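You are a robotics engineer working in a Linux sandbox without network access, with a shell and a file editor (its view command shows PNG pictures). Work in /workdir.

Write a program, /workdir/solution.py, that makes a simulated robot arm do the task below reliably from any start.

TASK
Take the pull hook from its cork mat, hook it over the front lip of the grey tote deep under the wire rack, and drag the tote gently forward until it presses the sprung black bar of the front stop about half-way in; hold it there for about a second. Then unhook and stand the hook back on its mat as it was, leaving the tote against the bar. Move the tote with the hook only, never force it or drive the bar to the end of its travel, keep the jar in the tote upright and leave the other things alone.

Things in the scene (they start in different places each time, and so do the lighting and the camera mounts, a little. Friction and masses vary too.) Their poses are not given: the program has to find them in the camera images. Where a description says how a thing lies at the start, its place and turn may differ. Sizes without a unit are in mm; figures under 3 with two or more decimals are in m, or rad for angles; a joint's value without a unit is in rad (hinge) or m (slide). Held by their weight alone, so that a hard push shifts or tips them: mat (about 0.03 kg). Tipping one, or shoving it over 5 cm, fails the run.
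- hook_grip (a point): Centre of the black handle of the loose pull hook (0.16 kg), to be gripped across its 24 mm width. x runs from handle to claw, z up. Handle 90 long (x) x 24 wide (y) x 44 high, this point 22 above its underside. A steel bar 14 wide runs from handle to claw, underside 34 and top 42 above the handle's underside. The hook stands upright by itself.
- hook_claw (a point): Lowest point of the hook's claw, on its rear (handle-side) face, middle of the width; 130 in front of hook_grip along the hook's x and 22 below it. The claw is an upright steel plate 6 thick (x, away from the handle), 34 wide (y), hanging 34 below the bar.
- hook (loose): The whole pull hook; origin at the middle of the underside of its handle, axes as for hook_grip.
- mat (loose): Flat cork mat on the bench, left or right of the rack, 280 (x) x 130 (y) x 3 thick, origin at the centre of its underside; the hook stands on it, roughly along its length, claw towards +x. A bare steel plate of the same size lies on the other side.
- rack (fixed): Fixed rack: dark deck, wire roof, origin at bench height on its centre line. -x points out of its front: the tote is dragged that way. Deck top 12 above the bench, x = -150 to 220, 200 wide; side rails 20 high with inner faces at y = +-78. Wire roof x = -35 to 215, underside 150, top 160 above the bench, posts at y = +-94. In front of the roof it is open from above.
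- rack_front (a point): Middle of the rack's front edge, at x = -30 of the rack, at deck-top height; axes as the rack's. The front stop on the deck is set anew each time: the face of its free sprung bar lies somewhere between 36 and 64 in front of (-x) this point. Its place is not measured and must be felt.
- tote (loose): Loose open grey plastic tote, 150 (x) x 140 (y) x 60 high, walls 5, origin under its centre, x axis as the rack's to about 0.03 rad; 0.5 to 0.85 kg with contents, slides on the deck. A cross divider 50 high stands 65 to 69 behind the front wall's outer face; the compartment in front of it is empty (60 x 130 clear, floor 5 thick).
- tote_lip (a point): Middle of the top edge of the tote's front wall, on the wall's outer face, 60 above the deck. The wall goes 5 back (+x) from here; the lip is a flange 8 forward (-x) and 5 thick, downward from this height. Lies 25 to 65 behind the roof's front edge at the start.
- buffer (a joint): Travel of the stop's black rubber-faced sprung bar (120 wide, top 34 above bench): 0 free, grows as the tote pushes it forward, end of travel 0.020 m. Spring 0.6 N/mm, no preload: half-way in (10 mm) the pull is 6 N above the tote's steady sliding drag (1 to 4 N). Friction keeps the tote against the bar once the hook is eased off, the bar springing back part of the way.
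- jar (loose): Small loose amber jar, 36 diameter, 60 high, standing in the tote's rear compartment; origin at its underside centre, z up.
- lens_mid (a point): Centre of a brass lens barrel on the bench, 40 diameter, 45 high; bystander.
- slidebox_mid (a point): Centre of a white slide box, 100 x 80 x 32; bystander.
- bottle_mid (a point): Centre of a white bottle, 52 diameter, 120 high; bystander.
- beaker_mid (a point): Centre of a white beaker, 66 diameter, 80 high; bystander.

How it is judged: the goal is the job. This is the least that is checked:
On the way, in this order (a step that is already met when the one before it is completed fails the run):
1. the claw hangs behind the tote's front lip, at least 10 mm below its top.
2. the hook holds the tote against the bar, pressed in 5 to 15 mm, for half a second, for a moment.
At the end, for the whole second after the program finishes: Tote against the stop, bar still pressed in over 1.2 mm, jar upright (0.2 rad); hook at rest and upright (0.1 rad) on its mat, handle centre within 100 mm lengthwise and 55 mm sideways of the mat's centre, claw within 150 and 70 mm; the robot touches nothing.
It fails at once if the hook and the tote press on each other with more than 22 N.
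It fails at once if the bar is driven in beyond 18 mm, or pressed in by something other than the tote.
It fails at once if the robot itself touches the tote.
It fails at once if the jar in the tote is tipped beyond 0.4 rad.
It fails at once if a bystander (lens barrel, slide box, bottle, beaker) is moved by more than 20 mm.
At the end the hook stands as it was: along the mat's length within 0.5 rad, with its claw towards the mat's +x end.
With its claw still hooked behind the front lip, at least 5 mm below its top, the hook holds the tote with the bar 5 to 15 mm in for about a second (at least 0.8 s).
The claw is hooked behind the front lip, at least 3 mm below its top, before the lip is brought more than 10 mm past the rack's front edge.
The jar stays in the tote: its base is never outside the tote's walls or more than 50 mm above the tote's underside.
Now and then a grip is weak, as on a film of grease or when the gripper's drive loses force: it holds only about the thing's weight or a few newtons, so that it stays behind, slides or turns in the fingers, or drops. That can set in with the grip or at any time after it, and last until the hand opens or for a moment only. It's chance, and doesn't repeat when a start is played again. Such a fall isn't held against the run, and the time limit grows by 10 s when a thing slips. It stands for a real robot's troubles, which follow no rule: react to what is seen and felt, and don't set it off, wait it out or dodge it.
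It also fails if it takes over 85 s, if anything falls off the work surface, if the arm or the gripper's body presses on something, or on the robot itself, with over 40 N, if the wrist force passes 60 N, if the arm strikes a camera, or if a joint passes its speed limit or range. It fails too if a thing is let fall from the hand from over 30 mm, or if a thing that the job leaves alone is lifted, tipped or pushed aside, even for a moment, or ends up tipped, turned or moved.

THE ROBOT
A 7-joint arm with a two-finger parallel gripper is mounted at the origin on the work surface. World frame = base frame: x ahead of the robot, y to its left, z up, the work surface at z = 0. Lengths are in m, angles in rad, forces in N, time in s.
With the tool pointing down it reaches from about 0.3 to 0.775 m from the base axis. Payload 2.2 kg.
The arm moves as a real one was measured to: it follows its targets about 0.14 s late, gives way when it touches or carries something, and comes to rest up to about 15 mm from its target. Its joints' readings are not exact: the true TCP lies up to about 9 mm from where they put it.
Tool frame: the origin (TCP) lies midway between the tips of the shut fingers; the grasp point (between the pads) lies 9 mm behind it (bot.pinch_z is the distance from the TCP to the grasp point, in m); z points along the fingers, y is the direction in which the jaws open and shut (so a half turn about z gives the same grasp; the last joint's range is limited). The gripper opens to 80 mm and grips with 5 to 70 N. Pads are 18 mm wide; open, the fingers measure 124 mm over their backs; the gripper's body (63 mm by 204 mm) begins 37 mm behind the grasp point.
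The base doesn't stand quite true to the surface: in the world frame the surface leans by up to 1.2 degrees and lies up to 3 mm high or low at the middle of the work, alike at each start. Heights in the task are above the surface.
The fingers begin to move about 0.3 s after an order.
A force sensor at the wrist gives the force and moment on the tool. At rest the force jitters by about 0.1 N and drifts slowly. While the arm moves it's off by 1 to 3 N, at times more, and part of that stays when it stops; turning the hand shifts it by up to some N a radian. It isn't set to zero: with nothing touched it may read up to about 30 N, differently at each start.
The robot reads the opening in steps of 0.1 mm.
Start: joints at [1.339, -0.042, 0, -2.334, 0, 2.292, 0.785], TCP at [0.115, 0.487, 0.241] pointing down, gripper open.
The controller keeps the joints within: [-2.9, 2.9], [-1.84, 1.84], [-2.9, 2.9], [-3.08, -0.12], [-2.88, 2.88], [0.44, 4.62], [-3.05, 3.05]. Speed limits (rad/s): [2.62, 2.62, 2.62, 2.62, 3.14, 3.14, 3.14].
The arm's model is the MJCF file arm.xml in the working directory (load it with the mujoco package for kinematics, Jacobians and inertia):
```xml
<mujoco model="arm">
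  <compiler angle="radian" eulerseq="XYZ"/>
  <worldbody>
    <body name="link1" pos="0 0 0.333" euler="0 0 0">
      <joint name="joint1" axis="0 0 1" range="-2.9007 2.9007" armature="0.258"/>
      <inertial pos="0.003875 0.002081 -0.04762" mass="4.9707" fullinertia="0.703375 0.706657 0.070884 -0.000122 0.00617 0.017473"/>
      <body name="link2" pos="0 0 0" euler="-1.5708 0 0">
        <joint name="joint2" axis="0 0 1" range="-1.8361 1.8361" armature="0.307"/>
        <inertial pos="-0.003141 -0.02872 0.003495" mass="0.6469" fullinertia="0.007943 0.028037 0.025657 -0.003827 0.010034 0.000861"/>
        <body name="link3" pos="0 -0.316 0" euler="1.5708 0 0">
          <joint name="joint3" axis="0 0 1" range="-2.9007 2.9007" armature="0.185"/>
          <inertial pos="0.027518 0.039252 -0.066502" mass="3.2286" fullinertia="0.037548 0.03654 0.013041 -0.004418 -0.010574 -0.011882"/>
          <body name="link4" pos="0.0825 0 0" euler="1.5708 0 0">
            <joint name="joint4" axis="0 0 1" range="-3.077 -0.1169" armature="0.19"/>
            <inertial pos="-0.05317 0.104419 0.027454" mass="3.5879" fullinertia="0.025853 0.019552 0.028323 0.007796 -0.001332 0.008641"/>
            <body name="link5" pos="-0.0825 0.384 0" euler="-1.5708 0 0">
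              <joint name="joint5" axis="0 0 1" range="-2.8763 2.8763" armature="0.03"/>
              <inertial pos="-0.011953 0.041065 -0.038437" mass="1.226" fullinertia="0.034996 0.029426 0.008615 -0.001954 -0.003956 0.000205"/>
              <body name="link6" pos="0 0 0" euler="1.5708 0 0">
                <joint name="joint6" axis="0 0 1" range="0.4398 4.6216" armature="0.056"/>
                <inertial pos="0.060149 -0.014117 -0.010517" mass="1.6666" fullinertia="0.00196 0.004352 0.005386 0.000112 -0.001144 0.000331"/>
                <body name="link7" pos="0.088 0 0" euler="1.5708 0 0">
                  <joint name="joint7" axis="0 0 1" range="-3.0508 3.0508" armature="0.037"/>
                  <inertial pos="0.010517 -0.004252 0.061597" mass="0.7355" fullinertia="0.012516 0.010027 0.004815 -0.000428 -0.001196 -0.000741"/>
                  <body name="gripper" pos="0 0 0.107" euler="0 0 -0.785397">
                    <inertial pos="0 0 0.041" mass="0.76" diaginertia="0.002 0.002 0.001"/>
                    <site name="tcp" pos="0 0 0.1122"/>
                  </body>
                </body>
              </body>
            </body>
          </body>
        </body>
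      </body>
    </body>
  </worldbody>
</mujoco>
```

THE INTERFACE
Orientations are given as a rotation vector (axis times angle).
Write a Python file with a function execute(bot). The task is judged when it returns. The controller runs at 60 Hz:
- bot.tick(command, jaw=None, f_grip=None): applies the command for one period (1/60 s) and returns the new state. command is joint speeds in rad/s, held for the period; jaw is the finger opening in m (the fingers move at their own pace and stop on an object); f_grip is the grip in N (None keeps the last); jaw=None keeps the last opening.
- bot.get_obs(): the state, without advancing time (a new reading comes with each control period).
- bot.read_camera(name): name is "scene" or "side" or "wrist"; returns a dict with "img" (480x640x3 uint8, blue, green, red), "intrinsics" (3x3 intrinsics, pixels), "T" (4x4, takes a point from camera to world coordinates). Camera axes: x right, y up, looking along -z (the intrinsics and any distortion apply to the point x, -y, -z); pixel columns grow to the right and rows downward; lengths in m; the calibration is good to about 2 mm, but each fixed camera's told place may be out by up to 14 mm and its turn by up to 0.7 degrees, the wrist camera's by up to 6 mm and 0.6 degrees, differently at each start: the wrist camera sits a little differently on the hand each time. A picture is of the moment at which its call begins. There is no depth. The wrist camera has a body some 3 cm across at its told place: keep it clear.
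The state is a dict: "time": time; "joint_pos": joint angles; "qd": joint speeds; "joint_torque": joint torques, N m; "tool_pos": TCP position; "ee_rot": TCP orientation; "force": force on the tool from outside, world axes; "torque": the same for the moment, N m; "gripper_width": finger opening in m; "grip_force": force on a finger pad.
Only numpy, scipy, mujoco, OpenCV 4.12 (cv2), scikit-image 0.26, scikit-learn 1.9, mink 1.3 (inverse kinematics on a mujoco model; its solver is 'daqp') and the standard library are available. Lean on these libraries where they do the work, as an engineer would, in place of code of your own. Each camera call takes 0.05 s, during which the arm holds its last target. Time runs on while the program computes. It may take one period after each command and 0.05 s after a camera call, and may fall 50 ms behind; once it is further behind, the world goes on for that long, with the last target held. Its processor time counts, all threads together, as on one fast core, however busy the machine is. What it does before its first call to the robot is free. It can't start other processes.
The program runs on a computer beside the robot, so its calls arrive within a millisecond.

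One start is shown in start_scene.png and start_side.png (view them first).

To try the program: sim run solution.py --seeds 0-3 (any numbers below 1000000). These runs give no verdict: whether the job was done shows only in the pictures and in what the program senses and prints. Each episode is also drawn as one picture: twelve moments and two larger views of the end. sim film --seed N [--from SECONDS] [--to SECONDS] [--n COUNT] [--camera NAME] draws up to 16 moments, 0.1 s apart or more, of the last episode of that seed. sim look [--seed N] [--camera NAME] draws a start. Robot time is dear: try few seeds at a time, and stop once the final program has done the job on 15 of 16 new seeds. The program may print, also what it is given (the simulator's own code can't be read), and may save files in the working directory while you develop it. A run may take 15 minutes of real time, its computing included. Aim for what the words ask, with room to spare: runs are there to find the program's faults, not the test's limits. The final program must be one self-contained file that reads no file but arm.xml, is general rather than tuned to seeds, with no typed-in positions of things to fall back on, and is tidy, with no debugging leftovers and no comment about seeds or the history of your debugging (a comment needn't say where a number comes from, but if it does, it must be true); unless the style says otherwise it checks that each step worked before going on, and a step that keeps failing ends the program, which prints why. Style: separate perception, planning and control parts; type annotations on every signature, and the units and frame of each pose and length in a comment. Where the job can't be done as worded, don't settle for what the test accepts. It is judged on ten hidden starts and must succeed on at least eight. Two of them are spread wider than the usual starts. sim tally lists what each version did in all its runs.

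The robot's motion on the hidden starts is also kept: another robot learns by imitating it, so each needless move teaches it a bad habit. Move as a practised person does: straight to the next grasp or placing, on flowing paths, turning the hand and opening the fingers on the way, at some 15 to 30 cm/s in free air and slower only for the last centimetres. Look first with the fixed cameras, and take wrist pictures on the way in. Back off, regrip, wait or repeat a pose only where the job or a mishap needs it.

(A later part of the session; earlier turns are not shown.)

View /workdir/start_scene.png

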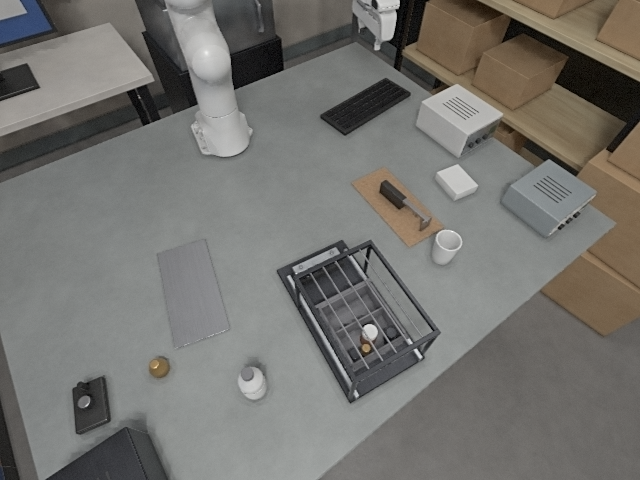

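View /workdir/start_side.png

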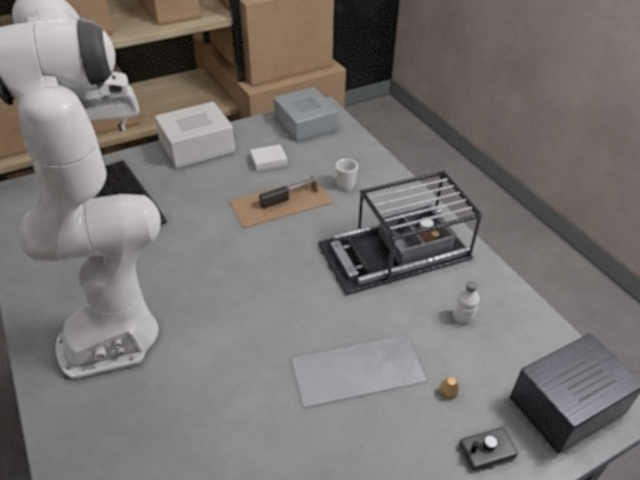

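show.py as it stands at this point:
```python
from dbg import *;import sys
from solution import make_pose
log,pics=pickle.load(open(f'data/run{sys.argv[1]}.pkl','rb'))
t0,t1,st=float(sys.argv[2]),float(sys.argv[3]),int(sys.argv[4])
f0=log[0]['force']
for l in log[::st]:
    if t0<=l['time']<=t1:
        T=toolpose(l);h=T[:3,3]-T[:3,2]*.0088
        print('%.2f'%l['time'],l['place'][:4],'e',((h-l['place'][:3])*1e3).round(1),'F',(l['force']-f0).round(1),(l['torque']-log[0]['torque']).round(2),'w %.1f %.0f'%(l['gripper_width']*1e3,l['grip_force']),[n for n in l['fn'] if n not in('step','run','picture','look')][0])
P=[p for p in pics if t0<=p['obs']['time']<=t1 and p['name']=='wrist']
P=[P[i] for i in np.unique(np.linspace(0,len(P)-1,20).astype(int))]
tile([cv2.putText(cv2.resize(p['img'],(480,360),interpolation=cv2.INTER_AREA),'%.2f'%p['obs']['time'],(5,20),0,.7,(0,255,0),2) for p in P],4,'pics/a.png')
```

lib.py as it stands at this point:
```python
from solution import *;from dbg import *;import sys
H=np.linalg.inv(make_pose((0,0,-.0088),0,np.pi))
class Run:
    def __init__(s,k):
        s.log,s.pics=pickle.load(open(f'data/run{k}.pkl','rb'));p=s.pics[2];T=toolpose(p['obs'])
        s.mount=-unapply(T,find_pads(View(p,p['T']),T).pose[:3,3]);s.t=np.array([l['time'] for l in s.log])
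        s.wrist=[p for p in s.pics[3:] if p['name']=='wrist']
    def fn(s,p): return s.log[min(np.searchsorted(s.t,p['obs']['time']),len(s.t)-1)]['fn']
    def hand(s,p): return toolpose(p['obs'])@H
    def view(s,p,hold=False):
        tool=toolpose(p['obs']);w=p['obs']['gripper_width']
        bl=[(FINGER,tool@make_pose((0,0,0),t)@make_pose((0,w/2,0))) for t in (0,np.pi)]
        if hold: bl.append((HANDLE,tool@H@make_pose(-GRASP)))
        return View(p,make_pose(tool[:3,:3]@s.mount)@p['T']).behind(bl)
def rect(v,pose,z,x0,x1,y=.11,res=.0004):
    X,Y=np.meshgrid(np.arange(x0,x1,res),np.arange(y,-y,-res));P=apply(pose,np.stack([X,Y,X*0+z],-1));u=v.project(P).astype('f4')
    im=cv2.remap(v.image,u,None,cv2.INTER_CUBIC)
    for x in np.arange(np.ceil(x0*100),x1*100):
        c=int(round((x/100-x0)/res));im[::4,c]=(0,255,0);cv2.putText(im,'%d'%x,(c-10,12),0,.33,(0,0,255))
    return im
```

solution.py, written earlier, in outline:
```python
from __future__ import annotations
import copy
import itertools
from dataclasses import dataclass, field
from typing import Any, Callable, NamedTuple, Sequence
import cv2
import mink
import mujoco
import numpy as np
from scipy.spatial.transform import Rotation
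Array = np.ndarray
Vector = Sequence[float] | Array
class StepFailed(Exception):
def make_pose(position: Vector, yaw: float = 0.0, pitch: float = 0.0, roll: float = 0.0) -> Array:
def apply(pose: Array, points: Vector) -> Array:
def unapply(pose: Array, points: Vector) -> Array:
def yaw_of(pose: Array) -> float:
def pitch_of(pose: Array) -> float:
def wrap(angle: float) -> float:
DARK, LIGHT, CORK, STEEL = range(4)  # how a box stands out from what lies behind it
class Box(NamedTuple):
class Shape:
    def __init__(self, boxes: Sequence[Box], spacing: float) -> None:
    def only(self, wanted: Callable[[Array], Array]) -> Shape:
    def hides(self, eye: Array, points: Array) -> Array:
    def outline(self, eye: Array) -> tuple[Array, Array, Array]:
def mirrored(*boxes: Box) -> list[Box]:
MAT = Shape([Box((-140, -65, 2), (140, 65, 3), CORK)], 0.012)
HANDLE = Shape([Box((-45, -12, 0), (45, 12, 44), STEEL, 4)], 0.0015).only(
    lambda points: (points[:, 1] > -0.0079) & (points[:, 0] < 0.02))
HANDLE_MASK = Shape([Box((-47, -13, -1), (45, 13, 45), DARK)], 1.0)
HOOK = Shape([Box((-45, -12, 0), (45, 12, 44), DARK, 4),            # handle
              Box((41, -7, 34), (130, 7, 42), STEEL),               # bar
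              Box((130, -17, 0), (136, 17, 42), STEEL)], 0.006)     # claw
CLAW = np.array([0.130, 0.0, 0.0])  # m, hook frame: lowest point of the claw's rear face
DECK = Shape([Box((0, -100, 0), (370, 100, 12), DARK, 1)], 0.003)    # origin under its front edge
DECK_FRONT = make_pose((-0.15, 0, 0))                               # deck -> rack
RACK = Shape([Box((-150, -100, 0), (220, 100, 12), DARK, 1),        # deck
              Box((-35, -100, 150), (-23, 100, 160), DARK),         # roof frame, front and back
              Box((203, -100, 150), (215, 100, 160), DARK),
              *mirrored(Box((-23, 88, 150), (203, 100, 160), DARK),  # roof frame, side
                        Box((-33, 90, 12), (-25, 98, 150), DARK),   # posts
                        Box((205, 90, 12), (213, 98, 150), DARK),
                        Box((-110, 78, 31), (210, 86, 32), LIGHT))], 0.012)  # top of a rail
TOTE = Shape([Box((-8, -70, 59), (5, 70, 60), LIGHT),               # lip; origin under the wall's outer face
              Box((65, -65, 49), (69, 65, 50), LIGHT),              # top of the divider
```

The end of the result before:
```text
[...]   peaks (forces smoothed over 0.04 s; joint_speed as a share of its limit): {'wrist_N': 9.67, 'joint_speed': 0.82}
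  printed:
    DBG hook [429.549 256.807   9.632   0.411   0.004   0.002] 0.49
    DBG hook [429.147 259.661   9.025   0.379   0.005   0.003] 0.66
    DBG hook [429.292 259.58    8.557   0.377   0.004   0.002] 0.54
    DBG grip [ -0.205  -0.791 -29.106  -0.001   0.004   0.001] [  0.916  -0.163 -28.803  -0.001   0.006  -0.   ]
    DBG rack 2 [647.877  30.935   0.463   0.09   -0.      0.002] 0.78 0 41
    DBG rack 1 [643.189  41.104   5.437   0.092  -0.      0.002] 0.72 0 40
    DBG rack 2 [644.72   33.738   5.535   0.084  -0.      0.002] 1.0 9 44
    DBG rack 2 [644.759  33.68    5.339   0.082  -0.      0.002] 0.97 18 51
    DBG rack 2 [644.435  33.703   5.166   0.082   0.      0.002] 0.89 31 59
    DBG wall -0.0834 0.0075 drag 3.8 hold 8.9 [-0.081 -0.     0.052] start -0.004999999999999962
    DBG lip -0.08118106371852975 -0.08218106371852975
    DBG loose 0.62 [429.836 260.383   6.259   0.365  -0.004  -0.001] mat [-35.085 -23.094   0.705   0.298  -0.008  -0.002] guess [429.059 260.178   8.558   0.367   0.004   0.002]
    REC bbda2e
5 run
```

```bash
cd /workdir; python show.py 6 4 8 6; cp pics/a.png pics/b.png; python show.py 8 9 20 12; sim film --seed 8 --from 10 --to 21 --n 12 --camera side
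```

View /workdir/pics/b.png

View /workdir/pics/a.png

```text
4.05 [ 0.42  -0.305  0.114 -3.003] e [ 1.2  2.6 -0.9] F [ 0.3 -0.3  0.4] [ 0.   -0.01 -0.45] w 60.0 0 follow
4.15 [ 0.423 -0.305  0.105 -2.988] e [ 1.4  3.  -0.7] F [ 1.1 -0.2 -0.1] [-0.02 -0.   -0.45] w 60.0 0 sight_hook
4.30 [ 0.426 -0.305  0.088 -2.969] e [ 0.8  1.9 -0.9] F [-0.1  0.1  0.5] [-0.05  0.02 -0.45] w 60.0 0 follow
4.40 [ 0.427 -0.305  0.077 -2.967] e [ 1.   1.9 -0.8] F [ 1.   0.7 -0.3] [ 0.01 -0.01 -0.43] w 60.0 0 follow
4.50 [ 0.428 -0.305  0.066 -2.97 ] e [ 0.9  1.  -0.4] F [ 0.5 -1.  -0.1] [-0.01 -0.01 -0.47] w 60.0 0 follow
4.60 [ 0.428 -0.305  0.056 -2.973] e [ 0.4 -0.1 -0.2] F [-0.2 -1.1  0.1] [-0.05  0.04 -0.45] w 60.0 0 follow
4.70 [ 0.428 -0.305  0.049 -2.973] e [ 0.7 -0.3  0. ] F [ 0.  -0.6  0.2] [-0.02  0.03 -0.45] w 60.0 0 follow
4.80 [ 0.428 -0.305  0.045 -2.973] e [ 0.9 -0.2  0.3] F [ 0.6 -0.5  0. ] [-0.02  0.01 -0.46] w 60.0 0 follow
4.90 [ 0.428 -0.305  0.043 -2.973] e [0.6 0.1 0.3] F [ 0.3 -0.  -0.3] [-0.01  0.02 -0.46] w 60.0 0 follow
5.00 [ 0.428 -0.305  0.042 -2.973] e [ 0.2  0.3 -0.1] F [ 0.2 -0.5 -0.3] [-0.02  0.04 -0.46] w 60.0 0 follow
5.10 [ 0.428 -0.305  0.042 -2.973] e [ 0.2  0.3 -0.1] F [ 0.4 -0.6  0.2] [-0.04 -0.   -0.46] w 56.6 0 wait
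5.20 [ 0.428 -0.305  0.042 -2.973] e [ 0.2  0.3 -0.1] F [ 0.1 -0.6 -0. ] [-0.02  0.02 -0.45] w 47.5 0 wait
5.30 [ 0.428 -0.305  0.042 -2.973] e [ 0.2  0.2 -0.1] F [ 0.2 -0.5  0. ] [-0.02  0.02 -0.46] w 37.6 0 wait
5.40 [ 0.428 -0.305  0.042 -2.973] e [ 0.2  0.3 -0.1] F [0.2 0.2 0.7] [ 0.15  0.02 -0.45] w 27.6 0 wait
5.55 [ 0.428 -0.305  0.043 -2.973] e [ 0.3  0.4 -0.7] F [0.4 0.1 1. ] [ 0.08 -0.02 -0.51] w 23.6 65 follow
5.65 [ 0.428 -0.305  0.047 -2.973] e [ 1.5 -0.8 -2. ] F [ 0.5 -0.1 -2.6] [-0.03 -0.08 -0.44] w 23.6 65 follow
5.75 [ 0.428 -0.305  0.058 -2.973] e [ 2.3 -1.7 -1.5] F [-0.3 -0.3 -2.3] [-0.01 -0.06 -0.46] w 23.6 65 follow
5.90 [ 0.428 -0.305  0.078 -2.973] e [ 1.7 -1.2  5.1] F [-0.9  0.9 -1.9] [ 0.17  0.18 -0.46] w 23.6 65 finish
6.00 [ 0.428 -0.305  0.081 -2.973] e [-0.2  0.3  9.8] F [ 0.9 -0.6  2.9] [-0.07 -0.12 -0.46] w 23.6 65 finish
6.15 [ 0.428 -0.305  0.08  -2.973] e [-2.   1.7 -6.5] F [ 0.8 -0.3 -3.6] [-0.06 -0.19 -0.44] w 23.6 65 finish_unless_pushed
6.25 [ 0.426 -0.305  0.077 -2.973] e [-2.8  1.4 -6.1] F [ 0.5 -0.3 -0.9] [-0.02 -0.07 -0.46] w 23.6 65 finish_unless_pushed
6.35 [ 0.424 -0.305  0.073 -2.973] e [-3.3  1.7 -3.1] F [ 0.1 -0.  -0.8] [ 0.   -0.03 -0.45] w 23.6 65 finish_unless_pushed
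6.45 [ 0.421 -0.305  0.066 -2.973] e [-2.6  1.5 -1.6] F [ 0.1 -0.6 -1.2] [-0.02 -0.08 -0.45] w 23.6 65 finish_unless_pushed
6.55 [ 0.418 -0.305  0.06  -2.973] e [-2.3  0.8 -1.8] F [-0.1 -0.8 -1.5] [-0.   -0.03 -0.45] w 23.6 65 finish_unless_pushed
6.65 [ 0.415 -0.305  0.055 -2.973] e [-1.5 -0.2 -1.8] F [-0.4 -0.7 -2.3] [-0.03 -0.04 -0.46] w 23.6 65 finish_unless_pushed
6.75 [ 0.413 -0.305  0.052 -2.973] e [-0.8 -0.2 -1.1] F [ 0.3 -0.1 -2.1] [-0.01 -0.03 -0.45] w 23.6 65 finish_unless_pushed
6.85 [ 0.413 -0.305  0.05  -2.973] e [ 0.  -0.4 -0.1] F [ 0.4 -0.3 -1.2] [-0.01 -0.05 -0.45] w 23.6 65 finish_unless_pushed
6.95 [ 0.413 -0.305  0.05  -2.973] e [ 1.  -0.8  0.6] F [ 0.4 -0.3 -1.1] [-0.01 -0.06 -0.45] w 23.6 65 press_down
7.05 [ 0.413 -0.305  0.049 -2.973] e [ 1.1 -0.6  1.2] F [-0.1  0.  -1.2] [ 0.02 -0.02 -0.46] w 23.6 65 press_down
7.15 [ 0.413 -0.305  0.048 -2.973] e [ 0.8 -0.3  1.4] F [ 0.1 -0.6 -1.2] [-0.01 -0.02 -0.46] w 23.6 65 press_down
7.25 [ 0.413 -0.305  0.046 -2.973] e [ 0.7 -0.3  1.4] F [ 0.3 -0.5 -1.6] [-0.02 -0.06 -0.45] w 23.6 65 press_down
7.35 [ 0.413 -0.305  0.044 -2.973] e [ 0.4 -0.1  1.2] F [ 0.  -0.3 -1.1] [-0.   -0.03 -0.45] w 23.6 65 press_down
7.45 [ 0.413 -0.305  0.042 -2.973] e [ 0.4 -0.1  1.1] F [ 0.3 -0.4 -1.3] [-0.01 -0.05 -0.44] w 23.6 65 press_down
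7.55 [ 0.413 -0.305  0.042 -2.971] e [ 0.1 -0.   0. ] F [-2.1  0.6  2.8] [ 0.2   0.52 -0.48] w 23.6 65 wait
7.65 [ 0.413 -0.305  0.042 -2.971] e [ 0.4 -0.3  0.2] F [ 0.1 -0.4 -0.9] [ 0.    0.1  -0.48] w 23.6 65 wait
7.75 [ 0.413 -0.305  0.042 -2.971] e [ 0.4 -0.3  0.2] F [ 0.4 -0.4 -0.8] [-0.01  0.07 -0.47] w 23.6 65 wait
7.85 [ 0.413 -0.305  0.042 -2.971] e [ 0.4 -0.3  0.2] F [ 0.4 -0.2 -1. ] [ 0.    0.03 -0.48] w 24.1 4 wait
7.95 [ 0.413 -0.305  0.042 -2.971] e [ 0.6 -0.4  0.3] F [ 0.4 -0.5  0.4] [-0.02  0.01 -0.44] w 31.4 0 wait
9.18 [0.467 0.05  0.088 0.082] e [ 0.9 -0.1 -0.2] F [ 4.5  0.5 -2.9] [ 0.02 -0.91  0.03] w 23.6 65 press_stop
9.38 [0.462 0.05  0.088 0.082] e [ 0.5 -0.1 -0. ] F [ 4.9  1.1 -2.3] [ 0.02 -0.89  0.04] w 23.6 65 press_stop
9.62 [0.457 0.049 0.088 0.082] e [ 0.3 -0.1 -0. ] F [ 4.9  1.  -2.9] [ 0.02 -0.94  0.03] w 23.6 65 press_stop
9.88 [0.451 0.049 0.088 0.082] e [ 0.3 -0.1 -0. ] F [ 5.2  1.  -2.5] [ 0.02 -0.99  0.03] w 23.6 65 press_stop
10.07 [0.447 0.049 0.088 0.082] e [ 0.2 -0.1 -0. ] F [ 4.4  0.9 -2.7] [ 0.01 -0.96  0.03] w 23.6 65 press_stop
10.32 [0.441 0.048 0.088 0.082] e [ 0.1 -0.1  0. ] F [ 5.7  0.9 -3.1] [-0.   -1.04  0.04] w 23.6 65 press_stop
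10.57 [0.436 0.048 0.088 0.082] e [ 0.8 -0.1  0. ] F [ 7.   0.8 -3.5] [-0.   -1.39  0.04] w 23.6 65 finish
10.88 [0.437 0.048 0.088 0.082] e [-0.4 -0.2  0.1] F [ 4.4  0.9 -2.8] [ 0.   -0.76  0.05] w 23.6 65 finish
11.07 [0.44  0.048 0.088 0.082] e [-3.  -0.4  0.8] F [ 0.9  0.2 -1.9] [-0.03 -0.21  0.04] w 23.6 65 finish
11.28 [0.444 0.048 0.088 0.082] e [-2.  -0.2  0.7] F [ 1.5  1.3 -1.5] [-0.03 -0.27  0.04] w 23.6 65 finish
11.47 [0.444 0.048 0.087 0.082] e [-1.6 -0.1  0.8] F [ 1.4  0.6 -1.2] [-0.02 -0.27  0.03] w 23.6 65 press_down
11.68 [0.444 0.048 0.084 0.082] e [-1.9 -0.2 -0.2] F [ 1.5  0.4 -1.6] [-0.02 -0.27  0.03] w 23.6 65 press_down
11.88 [0.444 0.048 0.081 0.082] e [-1.2 -0.1  0.3] F [ 1.1  0.6 -1.1] [-0.03 -0.25  0.03] w 23.6 65 press_down
12.07 [0.444 0.048 0.077 0.082] e [-0.8 -0.1  0.1] F [ 1.2  0.5 -1.9] [-0.03 -0.24  0.03] w 23.6 65 press_down
12.28 [0.444 0.048 0.074 0.082] e [-0.5 -0.   0.2] F [ 1.3  0.6 -1.1] [-0.03 -0.24  0.03] w 23.6 65 press_down
12.47 [0.444 0.048 0.07  0.082] e [-0.2 -0.   1.7] F [-1.4  0.2  3.7] [-0.05 -0.17  0.03] w 23.6 65 press_down
12.68 [0.444 0.048 0.066 0.082] e [-0.  -0.   2.6] F [-2.4 -0.   5.5] [-0.13 -0.28 -0.02] w 23.6 65 press_down
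12.88 [0.444 0.048 0.063 0.082] e [ 0.1 -0.   1.7] F [-2.1 -0.   5. ] [-0.05 -0.29  0.01] w 23.6 65 press_down
13.07 [0.444 0.048 0.059 0.082] e [ 0.3 -0.   1.3] F [-1.7 -0.   5.1] [-0.09 -0.38  0.  ] w 23.6 65 press_down
13.28 [0.444 0.048 0.056 0.082] e [ 0.5 -0.   1.1] F [-1.2  0.2  5. ] [-0.07 -0.49  0.  ] w 23.6 65 press_down
13.47 [0.444 0.048 0.052 0.082] e [0.8 0.  0.9] F [-0.6  0.2  5.3] [-0.07 -0.58  0.05] w 23.6 65 press_down
13.68 [0.444 0.048 0.048 0.082] e [1.2 0.1 0.9] F [0.2 1.  5.3] [-0.04 -0.76  0.07] w 23.6 65 press_down
13.88 [0.444 0.048 0.045 0.082] e [1.6 0.1 1. ] F [1.4 0.4 5.7] [ 0.02 -1.02 -0.05] w 23.6 65 press_down
14.07 [0.446 0.048 0.045 0.08 ] e [0.1 0.  0. ] F [-2.3  0.6  9.7] [-0.05 -0.2   0.07] w 23.6 65 wait
14.28 [0.446 0.048 0.045 0.08 ] e [-0.1  0.  -0.3] F [1.5 0.9 0.2] [-0.01 -0.28  0.02] w 25.9 0 wait
14.47 [0.446 0.048 0.046 0.08 ] e [-0.6 -0.1 -2.2] F [ 1.3  0.9 -0.6] [-0.04 -0.22  0.04] w 44.2 0 finish
14.68 [0.446 0.048 0.063 0.08 ] e [ 3.2  0.4 -2.9] F [ 1.4  0.3 -1.8] [-0.02 -0.29  0.03] w 59.3 0 finish
14.88 [0.442 0.048 0.102 0.08 ] e [ 3.8  0.5 -0.7] F [ 3.8  0.4 -1.2] [ 0.01 -0.6   0.03] w 60.0 0 finish
15.07 [0.431 0.047 0.136 0.08 ] e [-14.3   0.   -3.7] F [-3.5  0.6  0.9] [-0.08  0.29  0.07] w 60.0 0 finish
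15.28 [0.447 0.049 0.145 0.08 ] e [10.6  1.8  5.3] F [9.2 1.9 4.7] [ 0.08 -1.2   0.  ] w 60.0 0 finish
15.57 [0.411 0.047 0.137 0.074] e [ 4.6  1.  -8.7] F [-1.1  2.1 -0.4] [ 0.   -0.17  0.02] w 60.0 0 follow
15.82 [0.451 0.051 0.116 0.07 ] e [-21.1  -2.3   3.1] F [ 2.1 -0.4  3.1] [ 0.01 -0.54  0.02] w 60.0 0 follow
16.07 [0.454 0.051 0.086 0.07 ] e [ 2.2  0.5 -5. ] F [ 0.7 -0.2 -2.4] [-0.08 -0.12  0.05] w 60.0 0 follow
16.27 [0.452 0.051 0.063 0.074] e [-0.4  0.1  0.9] F [0.9 0.7 0.2] [-0.04 -0.21  0.04] w 60.0 0 follow
16.48 [0.452 0.051 0.046 0.074] e [-0.5  0.   0. ] F [ 0.8  1.6 -0.7] [-0.03 -0.25  0.03] w 60.0 0 follow
16.68 [0.452 0.051 0.039 0.074] e [-0.1  0.1  0.4] F [ 1.   0.4 -0.1] [-0.02 -0.26  0.04] w 60.0 0 follow
16.88 [0.452 0.051 0.038 0.074] e [-0.7  0.   0.1] F [ 1.   0.6 -0.1] [-0.03 -0.25  0.04] w 56.6 0 wait
17.07 [0.452 0.051 0.038 0.074] e [-0.7  0.   0.1] F [1.2 0.6 0.1] [-0.02 -0.27  0.03] w 37.6 0 wait
17.32 [0.452 0.051 0.039 0.075] e [-0.7 -0.1 -0. ] F [ 1.1  0.3 -0. ] [-0.12 -0.27  0.06] w 23.6 65 follow
17.52 [0.452 0.051 0.043 0.075] e [4.7 0.2 0.9] F [ 1.3  0.2 -2.2] [-0.02 -0.28  0.04] w 23.6 65 follow
17.77 [0.454 0.05  0.057 0.077] e [ 3.1 -1.   2.2] F [ 1.4  1.2 -1.5] [-0.02 -0.33  0.04] w 23.6 65 follow
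18.02 [0.457 0.049 0.073 0.079] e [ 0.4 -1.1  0.2] F [ 0.9  0.7 -1.4] [ 0.01 -0.55  0.05] w 23.6 65 follow
18.23 [0.458 0.048 0.082 0.08 ] e [-3.  -1.2 -1.6] F [ 1.1  0.  -2.2] [ 0.01 -0.66  0.05] w 23.6 65 follow
18.48 [0.458 0.048 0.084 0.08 ] e [-1.9 -0.4 -0.5] F [ 1.   0.4 -2.2] [ 0.02 -0.74  0.04] w 23.6 65 press_stop
18.68 [0.456 0.048 0.084 0.08 ] e [-0.9 -0.2 -1.7] F [ 1.6  0.6 -2. ] [ 0.03 -0.77  0.04] w 23.6 65 press_stop
18.93 [0.451 0.047 0.084 0.08 ] e [-0.4 -0.1 -1.6] F [ 1.1  0.9 -1.9] [ 0.03 -0.76  0.03] w 23.6 65 press_stop
19.18 [0.445 0.047 0.084 0.08 ] e [-0.3 -0.1 -1. ] F [ 0.9  0.7 -1.8] [ 0.02 -0.75  0.04] w 23.6 65 press_stop
19.38 [0.441 0.047 0.084 0.08 ] e [-0.2 -0.1 -0.8] F [ 2.   0.6 -1.6] [ 0.02 -0.76  0.04] w 23.6 65 press_stop
19.62 [0.435 0.046 0.084 0.08 ] e [ 1.9  0.  -0.5] F [ 7.   1.  -4.2] [ 0.02 -1.88  0.08] w 23.6 65 press_stop
19.82 [0.431 0.046 0.084 0.08 ] e [ 3.3  0.1 -0.8] F [ 8.6  0.7 -4.5] [ 0.04 -2.27  0.09] w 23.6 65 press_stop
picture: /workdir/pics/part_0_8.png
```

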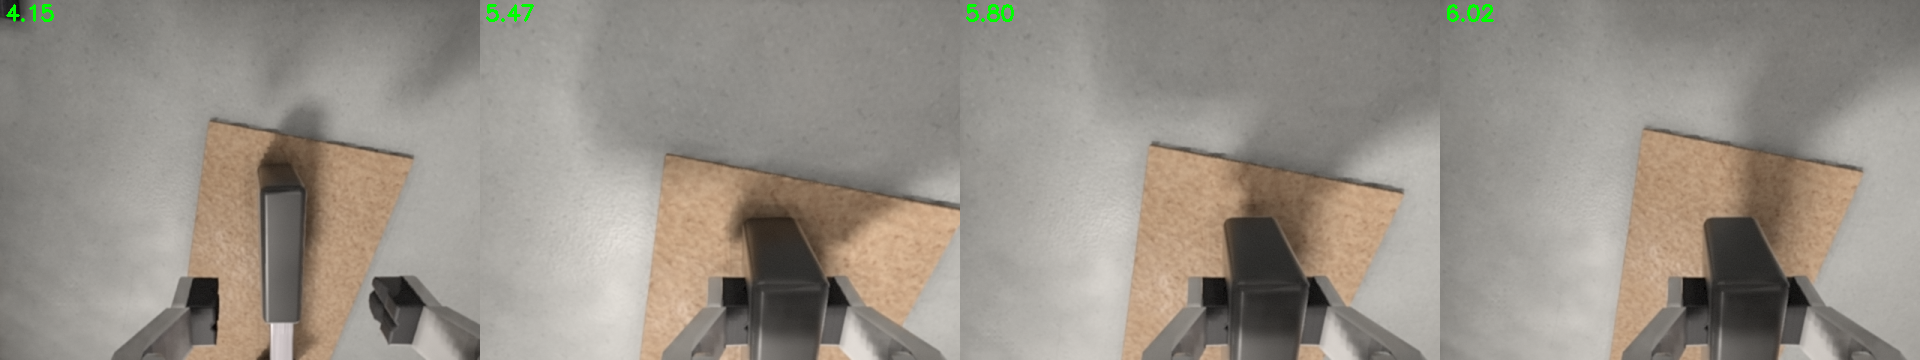

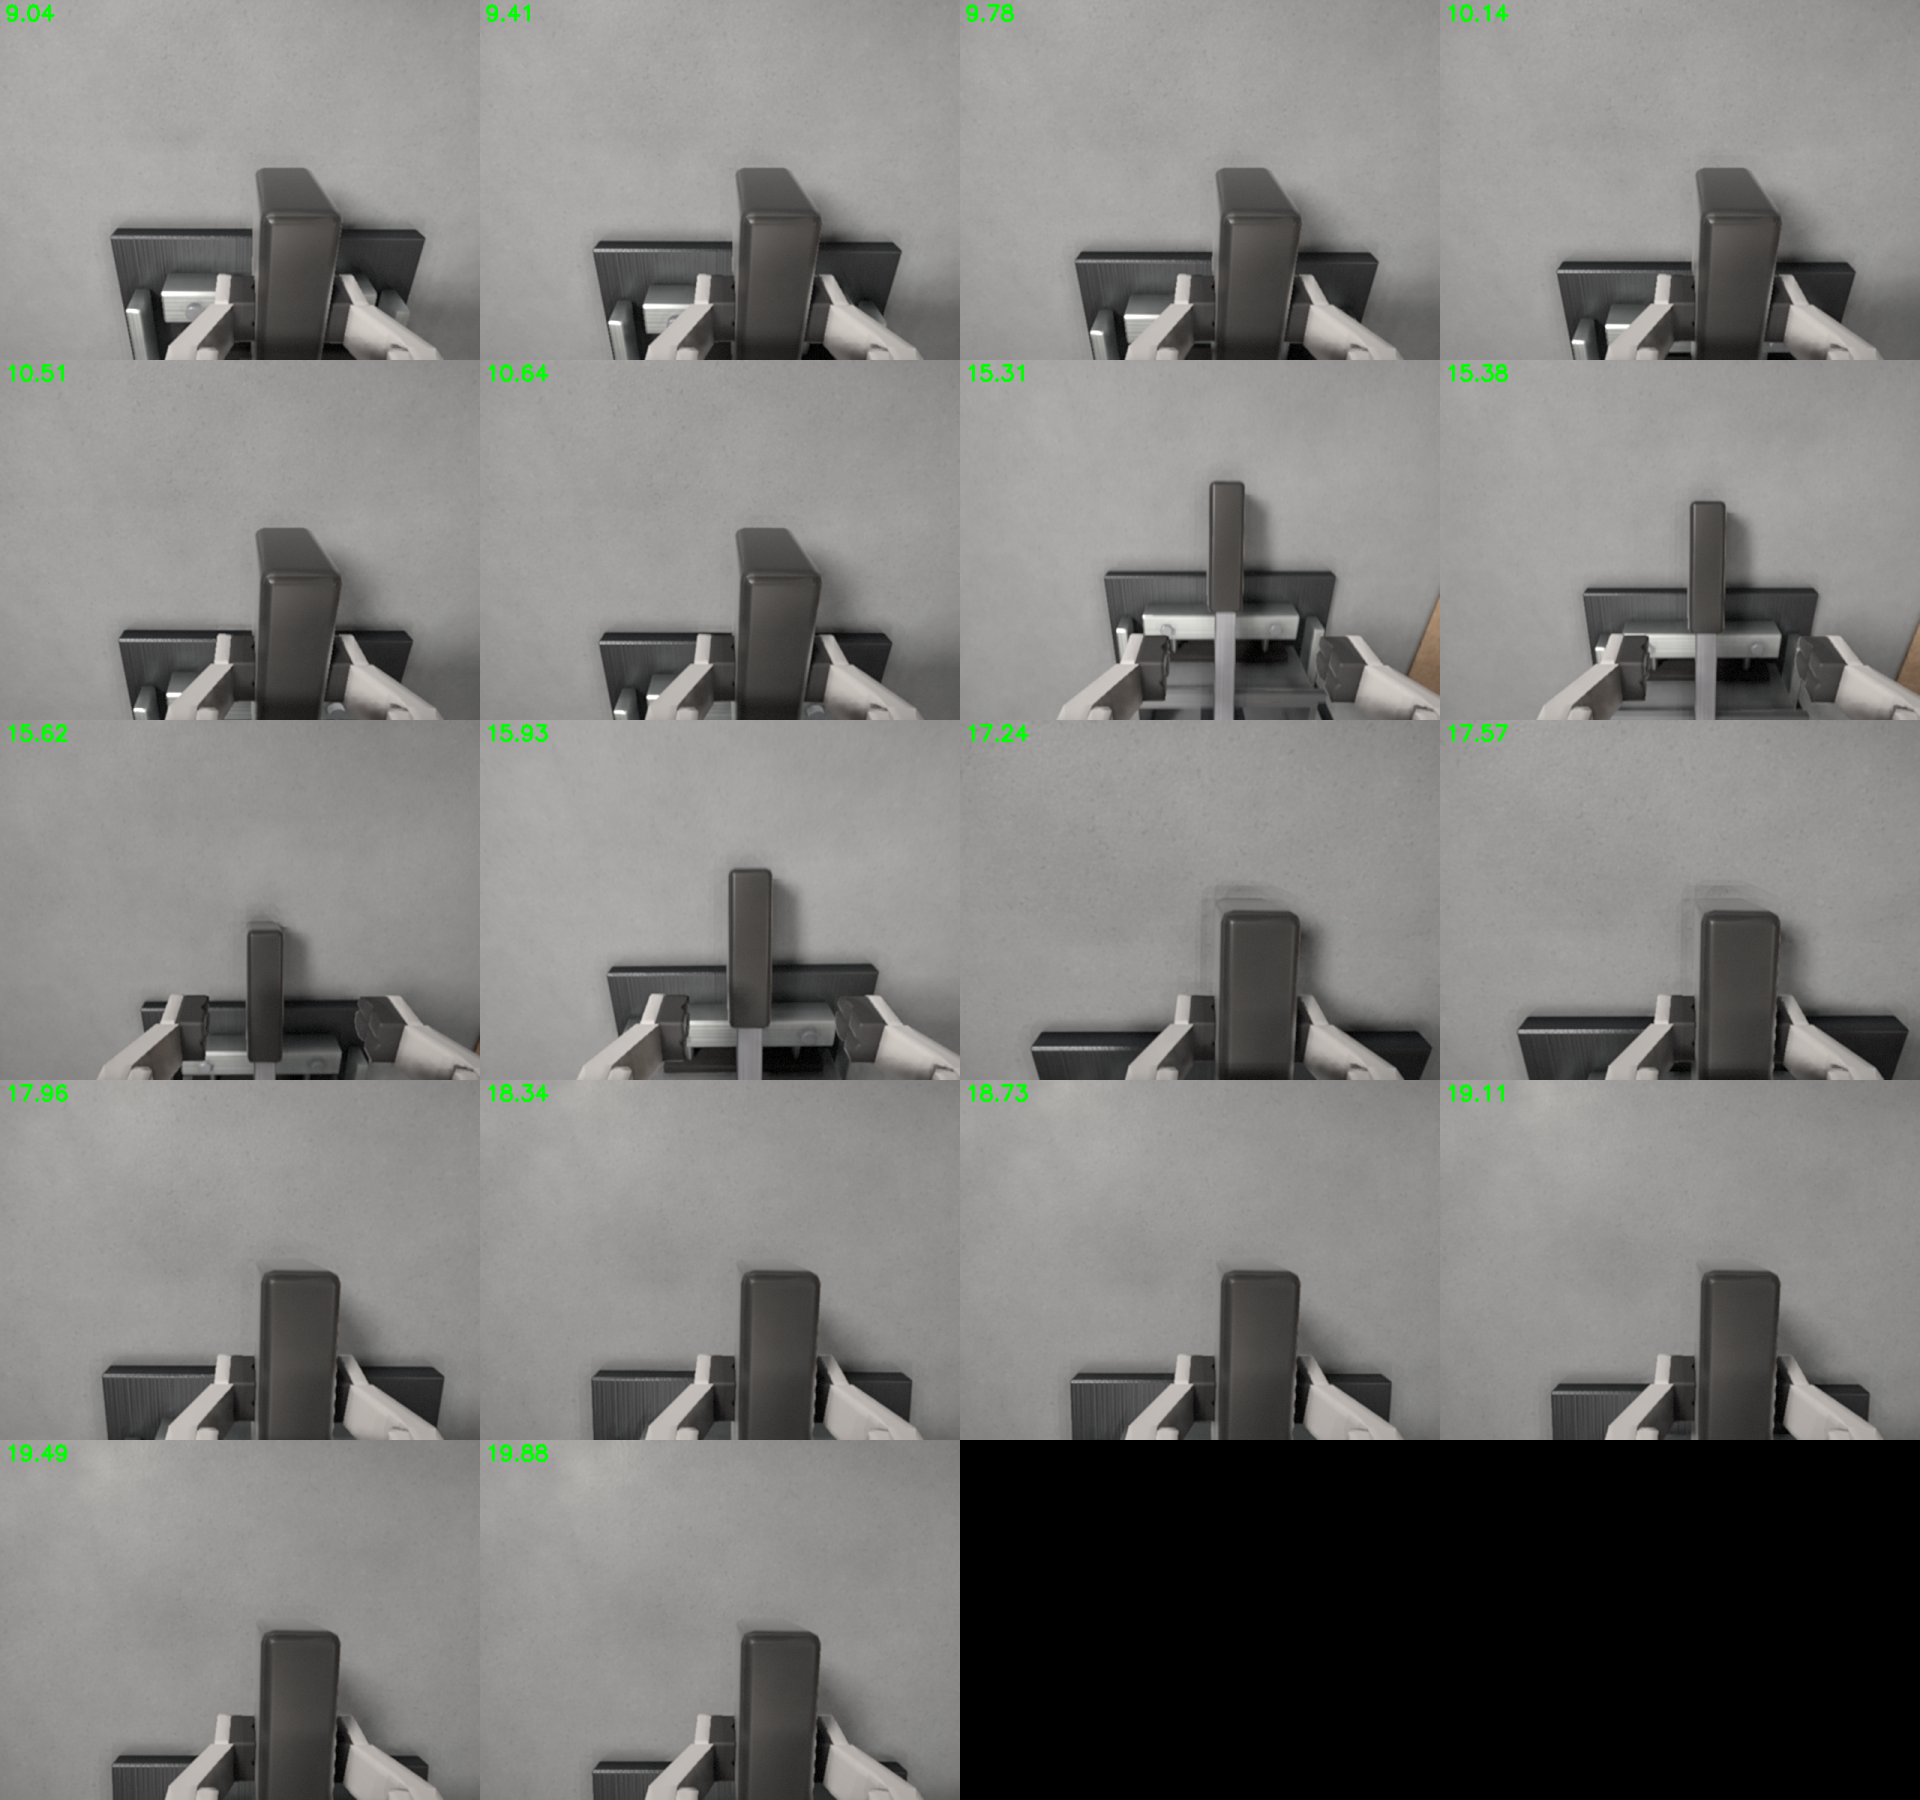

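```bash
cd /workdir; cp data/run6.pkl data/run906.pkl; cp data/run8.pkl data/run908.pkl; cat > t7.py <<'E'
from lib import *
import solution
def shapes():
    base=[Box((41,-7,34),(130,7,42),STEEL),Box((130,-17,0),(136,17,42),STEEL)]
    yield 'cur',HOOK
    yield 'top',Shape([Box((-45,-12,0),(45,12,44),DARK,4),Box((-44,-11.3,41),(44,11.3,42),DARK)]+base,.006)
    yield 'any',Shape([Box((-45,-12,0),(45,12,44),STEEL,4)]+base,.006)
A=[]
for k in (0,1,2,3,4,905,906,7,908,9):
    r=Run(k);s=survey(*(View(p,p['T']) for p in r.pics[:2]))
    P=[p for p in r.wrist if 'sight_hook' in r.fn(p)][:3]
    g=[p for p in r.wrist if .021<p['obs']['gripper_width']<.028][0];hand=r.hand(g);G=make_pose(-GRASP+((.022 if k==906 else 0),0,0));true=hand@find_grip(r.view(g),hand,G)
    print(k,'coarse',ps(np.linalg.inv(true)@s.hook)[[0,1,3]])
    for i,p in enumerate(P):
        v=r.view(p);m=track(v,MAT,s.mat,.03 if i==0 else .006,(.02,.02,.008,.015,.015,.05));s.mat,s.hook=m.pose,m.pose@np.linalg.inv(s.mat)@s.hook
        o='   mat %.2f '%m.score+str(ps(np.linalg.inv(true)@s.hook)[[0,1,2]].round(0))
        for n,S in shapes():
            h=track(v,S,s.hook,.03,(.01,.01,FIXED,FIXED,FIXED,.1));e=ps(np.linalg.inv(true)@h.pose);o+=' | %s %5.1f %5.1f %6.3f s %.2f'%(n,e[0],e[1],e[3],h.score)
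            if n=='cur' and k in(906,2,3):A.append(draw(v,[(MAT,m.pose),(S,h.pose)],zoom=1))
        print(o)
tile(A,3,'pics/a.png')
E
python t7.py
```

View /workdir/pics/a.png

```text
0 coarse [16.404 -2.769 -0.03 ]
   mat 0.98 [-1.  2. -0.] | cur  -5.0   0.4 -0.002 s 0.52 | top  -1.7   0.4 -0.003 s 0.67 | any  -1.3   0.2 -0.000 s 0.61
   mat 0.99 [-1.  2. -0.] | cur  -5.0   0.5 -0.002 s 0.52 | top  -5.0   0.6 -0.004 s 0.59 | any  -1.7   0.5 -0.003 s 0.73
   mat 0.98 [-1.  2. -1.] | cur  -4.1   0.5 -0.002 s 0.48 | top  -0.9   0.6 -0.003 s 0.73 | any  -0.9   0.6 -0.001 s 0.66
1 coarse [ -2.571 -12.886  -0.002]
   mat 0.87 [-1.  2.  1.] | cur   0.4   0.8 -0.005 s 0.71 | top  -1.0   1.2 -0.009 s 0.85 | any   0.5   0.9 -0.006 s 0.70
   mat 0.85 [-1.  1.  0.] | cur   0.9  -0.0 -0.002 s 0.63 | top   0.8   0.2 -0.005 s 0.71 | any  -0.6   0.1 -0.003 s 0.65
   mat 0.87 [-1.  1. -0.] | cur   0.7   0.0 -0.000 s 0.64 | top  -0.1   0.3 -0.004 s 0.70 | any   0.7   0.1 -0.001 s 0.73
2 coarse [-1.841  0.116  0.028]
   mat 0.96 [-2. -8.  1.] | cur   0.0   0.7  0.003 s 0.72 | top   0.1   1.2 -0.001 s 0.93 | any   0.1   0.7  0.003 s 0.81
   mat 0.96 [-2. -8.  0.] | cur   0.4   0.3 -0.001 s 0.72 | top   0.2   0.5 -0.003 s 0.80 | any   0.4   0.3 -0.001 s 0.71
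   mat 0.95 [-2. -9. -0.] | cur   0.4  -0.0 -0.001 s 0.65 | top   0.0   0.2 -0.004 s 0.78 | any   0.4  -0.0 -0.002 s 0.62
3 coarse [ 0.429 -0.542 -0.021]
   mat 1.00 [1. 2. 0.] | cur  -1.6   7.1 -0.056 s 0.33 | top  -1.4   1.3 -0.006 s 0.65 | any  -0.1   2.0 -0.012 s 0.61
   mat 1.00 [ 1.  2. -0.] | cur  -1.4   4.6 -0.035 s 0.49 | top  -1.3   1.5 -0.007 s 0.68 | any   0.5   2.1 -0.012 s 0.73
   mat 1.00 [ 1.  2. -0.] | cur  -1.7   4.9 -0.044 s 0.40 | top  -1.3   1.5 -0.006 s 0.57 | any   0.0   2.0 -0.011 s 0.62
4 coarse [-20.39    0.392   0.015]
   mat 0.97 [-1.  2.  0.] | cur   1.2   1.2 -0.017 s 0.64 | top   1.0   0.8 -0.013 s 0.70 | any   1.2   1.2 -0.016 s 0.83
   mat 0.97 [-1.  2. -0.] | cur   1.0  -0.1 -0.005 s 0.62 | top   0.9   0.1 -0.008 s 0.68 | any   0.9   0.4 -0.010 s 0.70
   mat 0.97 [-1.  2. -0.] | cur   0.6  -0.3 -0.001 s 0.58 | top   0.4   0.0 -0.008 s 0.67 | any   0.3  -0.1 -0.005 s 0.56
905 coarse [-6.169  7.013  0.012]
   mat 0.90 [-1.  0.  1.] | cur  -0.7   0.0 -0.012 s 0.84 | top  -0.6  -0.1 -0.010 s 0.88 | any  -0.7  -0.0 -0.011 s 0.85
   mat 0.88 [-1.  0.  1.] | cur  -0.7   0.2 -0.014 s 0.60 | top  -0.7  -0.3 -0.009 s 0.79 | any  -0.6   0.1 -0.014 s 0.62
   mat 0.86 [-2.  0. -1.] | cur  -0.2  -0.5 -0.004 s 0.57 | top  -0.1  -0.3 -0.007 s 0.67 | any  -0.2  -0.5 -0.002 s 0.65
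906 coarse [-6.342 -2.915 -0.054]
   mat 0.99 [-1.  9.  1.] | cur  -8.6   2.9 -0.005 s 0.28 | top -10.6   1.8  0.007 s 0.31 | any  -1.7   3.7 -0.004 s 0.43
   mat 0.98 [-1.  9.  0.] | cur  -0.7  -1.8  0.042 s 0.65 | top -22.8  -2.3  0.038 s 0.50 | any  -0.7  -0.7  0.032 s 0.66
   mat 0.99 [-1.  9.  0.] | cur  -1.6   1.6  0.003 s 0.49 | top -24.3   0.5  0.001 s 0.23 | any -22.1   0.8  0.009 s 0.35
7 coarse [-16.015  10.811   0.012]
   mat 0.93 [ 1. -1.  1.] | cur  -2.3   0.2 -0.011 s 0.81 | top  -0.1   0.2 -0.012 s 0.87 | any   0.9  -0.1 -0.009 s 0.83
   mat 0.93 [ 1. -2.  1.] | cur   0.6  -0.7 -0.004 s 0.85 | top   0.1  -0.3 -0.009 s 0.86 | any   0.5  -0.8 -0.004 s 0.87
   mat 0.92 [ 1. -2.  0.] | cur   0.8  -0.8 -0.001 s 0.61 | top   0.6  -0.5 -0.006 s 0.70 | any   0.8  -0.6 -0.003 s 0.76
908 coarse [  2.534 -23.6     0.039]
   mat 0.99 [ 4. -0.  2.] | cur   1.3  -0.9  0.009 s 0.70 | top   0.6  -0.4  0.004 s 0.85 | any   1.4   0.2 -0.001 s 0.81
   mat 0.99 [ 3. -0.  1.] | cur   0.8   2.3 -0.021 s 0.44 | top   0.2  -0.5  0.003 s 0.74 | any   0.7  -0.6  0.004 s 0.59
   mat 0.99 [ 3. -1.  1.] | cur   0.3   3.0 -0.033 s 0.43 | top  -2.9  -0.6  0.001 s 0.55 | any  -0.2  -0.8  0.004 s 0.51
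9 coarse [-14.19   15.019   0.014]
   mat 0.81 [-1.  1.  1.] | cur  -2.2  -3.2  0.033 s 0.51 | top  -1.7   0.8 -0.003 s 0.71 | any  -2.2  -3.1  0.032 s 0.45
   mat 0.86 [-1.  1.  0.] | cur  -1.4  -0.5  0.002 s 0.67 | top  -1.5  -0.0 -0.003 s 0.83 | any  -1.4  -0.5  0.001 s 0.70
   mat 0.88 [-1.  1. -0.] | cur  -1.3  -0.7 -0.000 s 0.54 | top  -1.5  -0.4 -0.003 s 0.73 | any  -1.6  -0.6 -0.001 s 0.56
```

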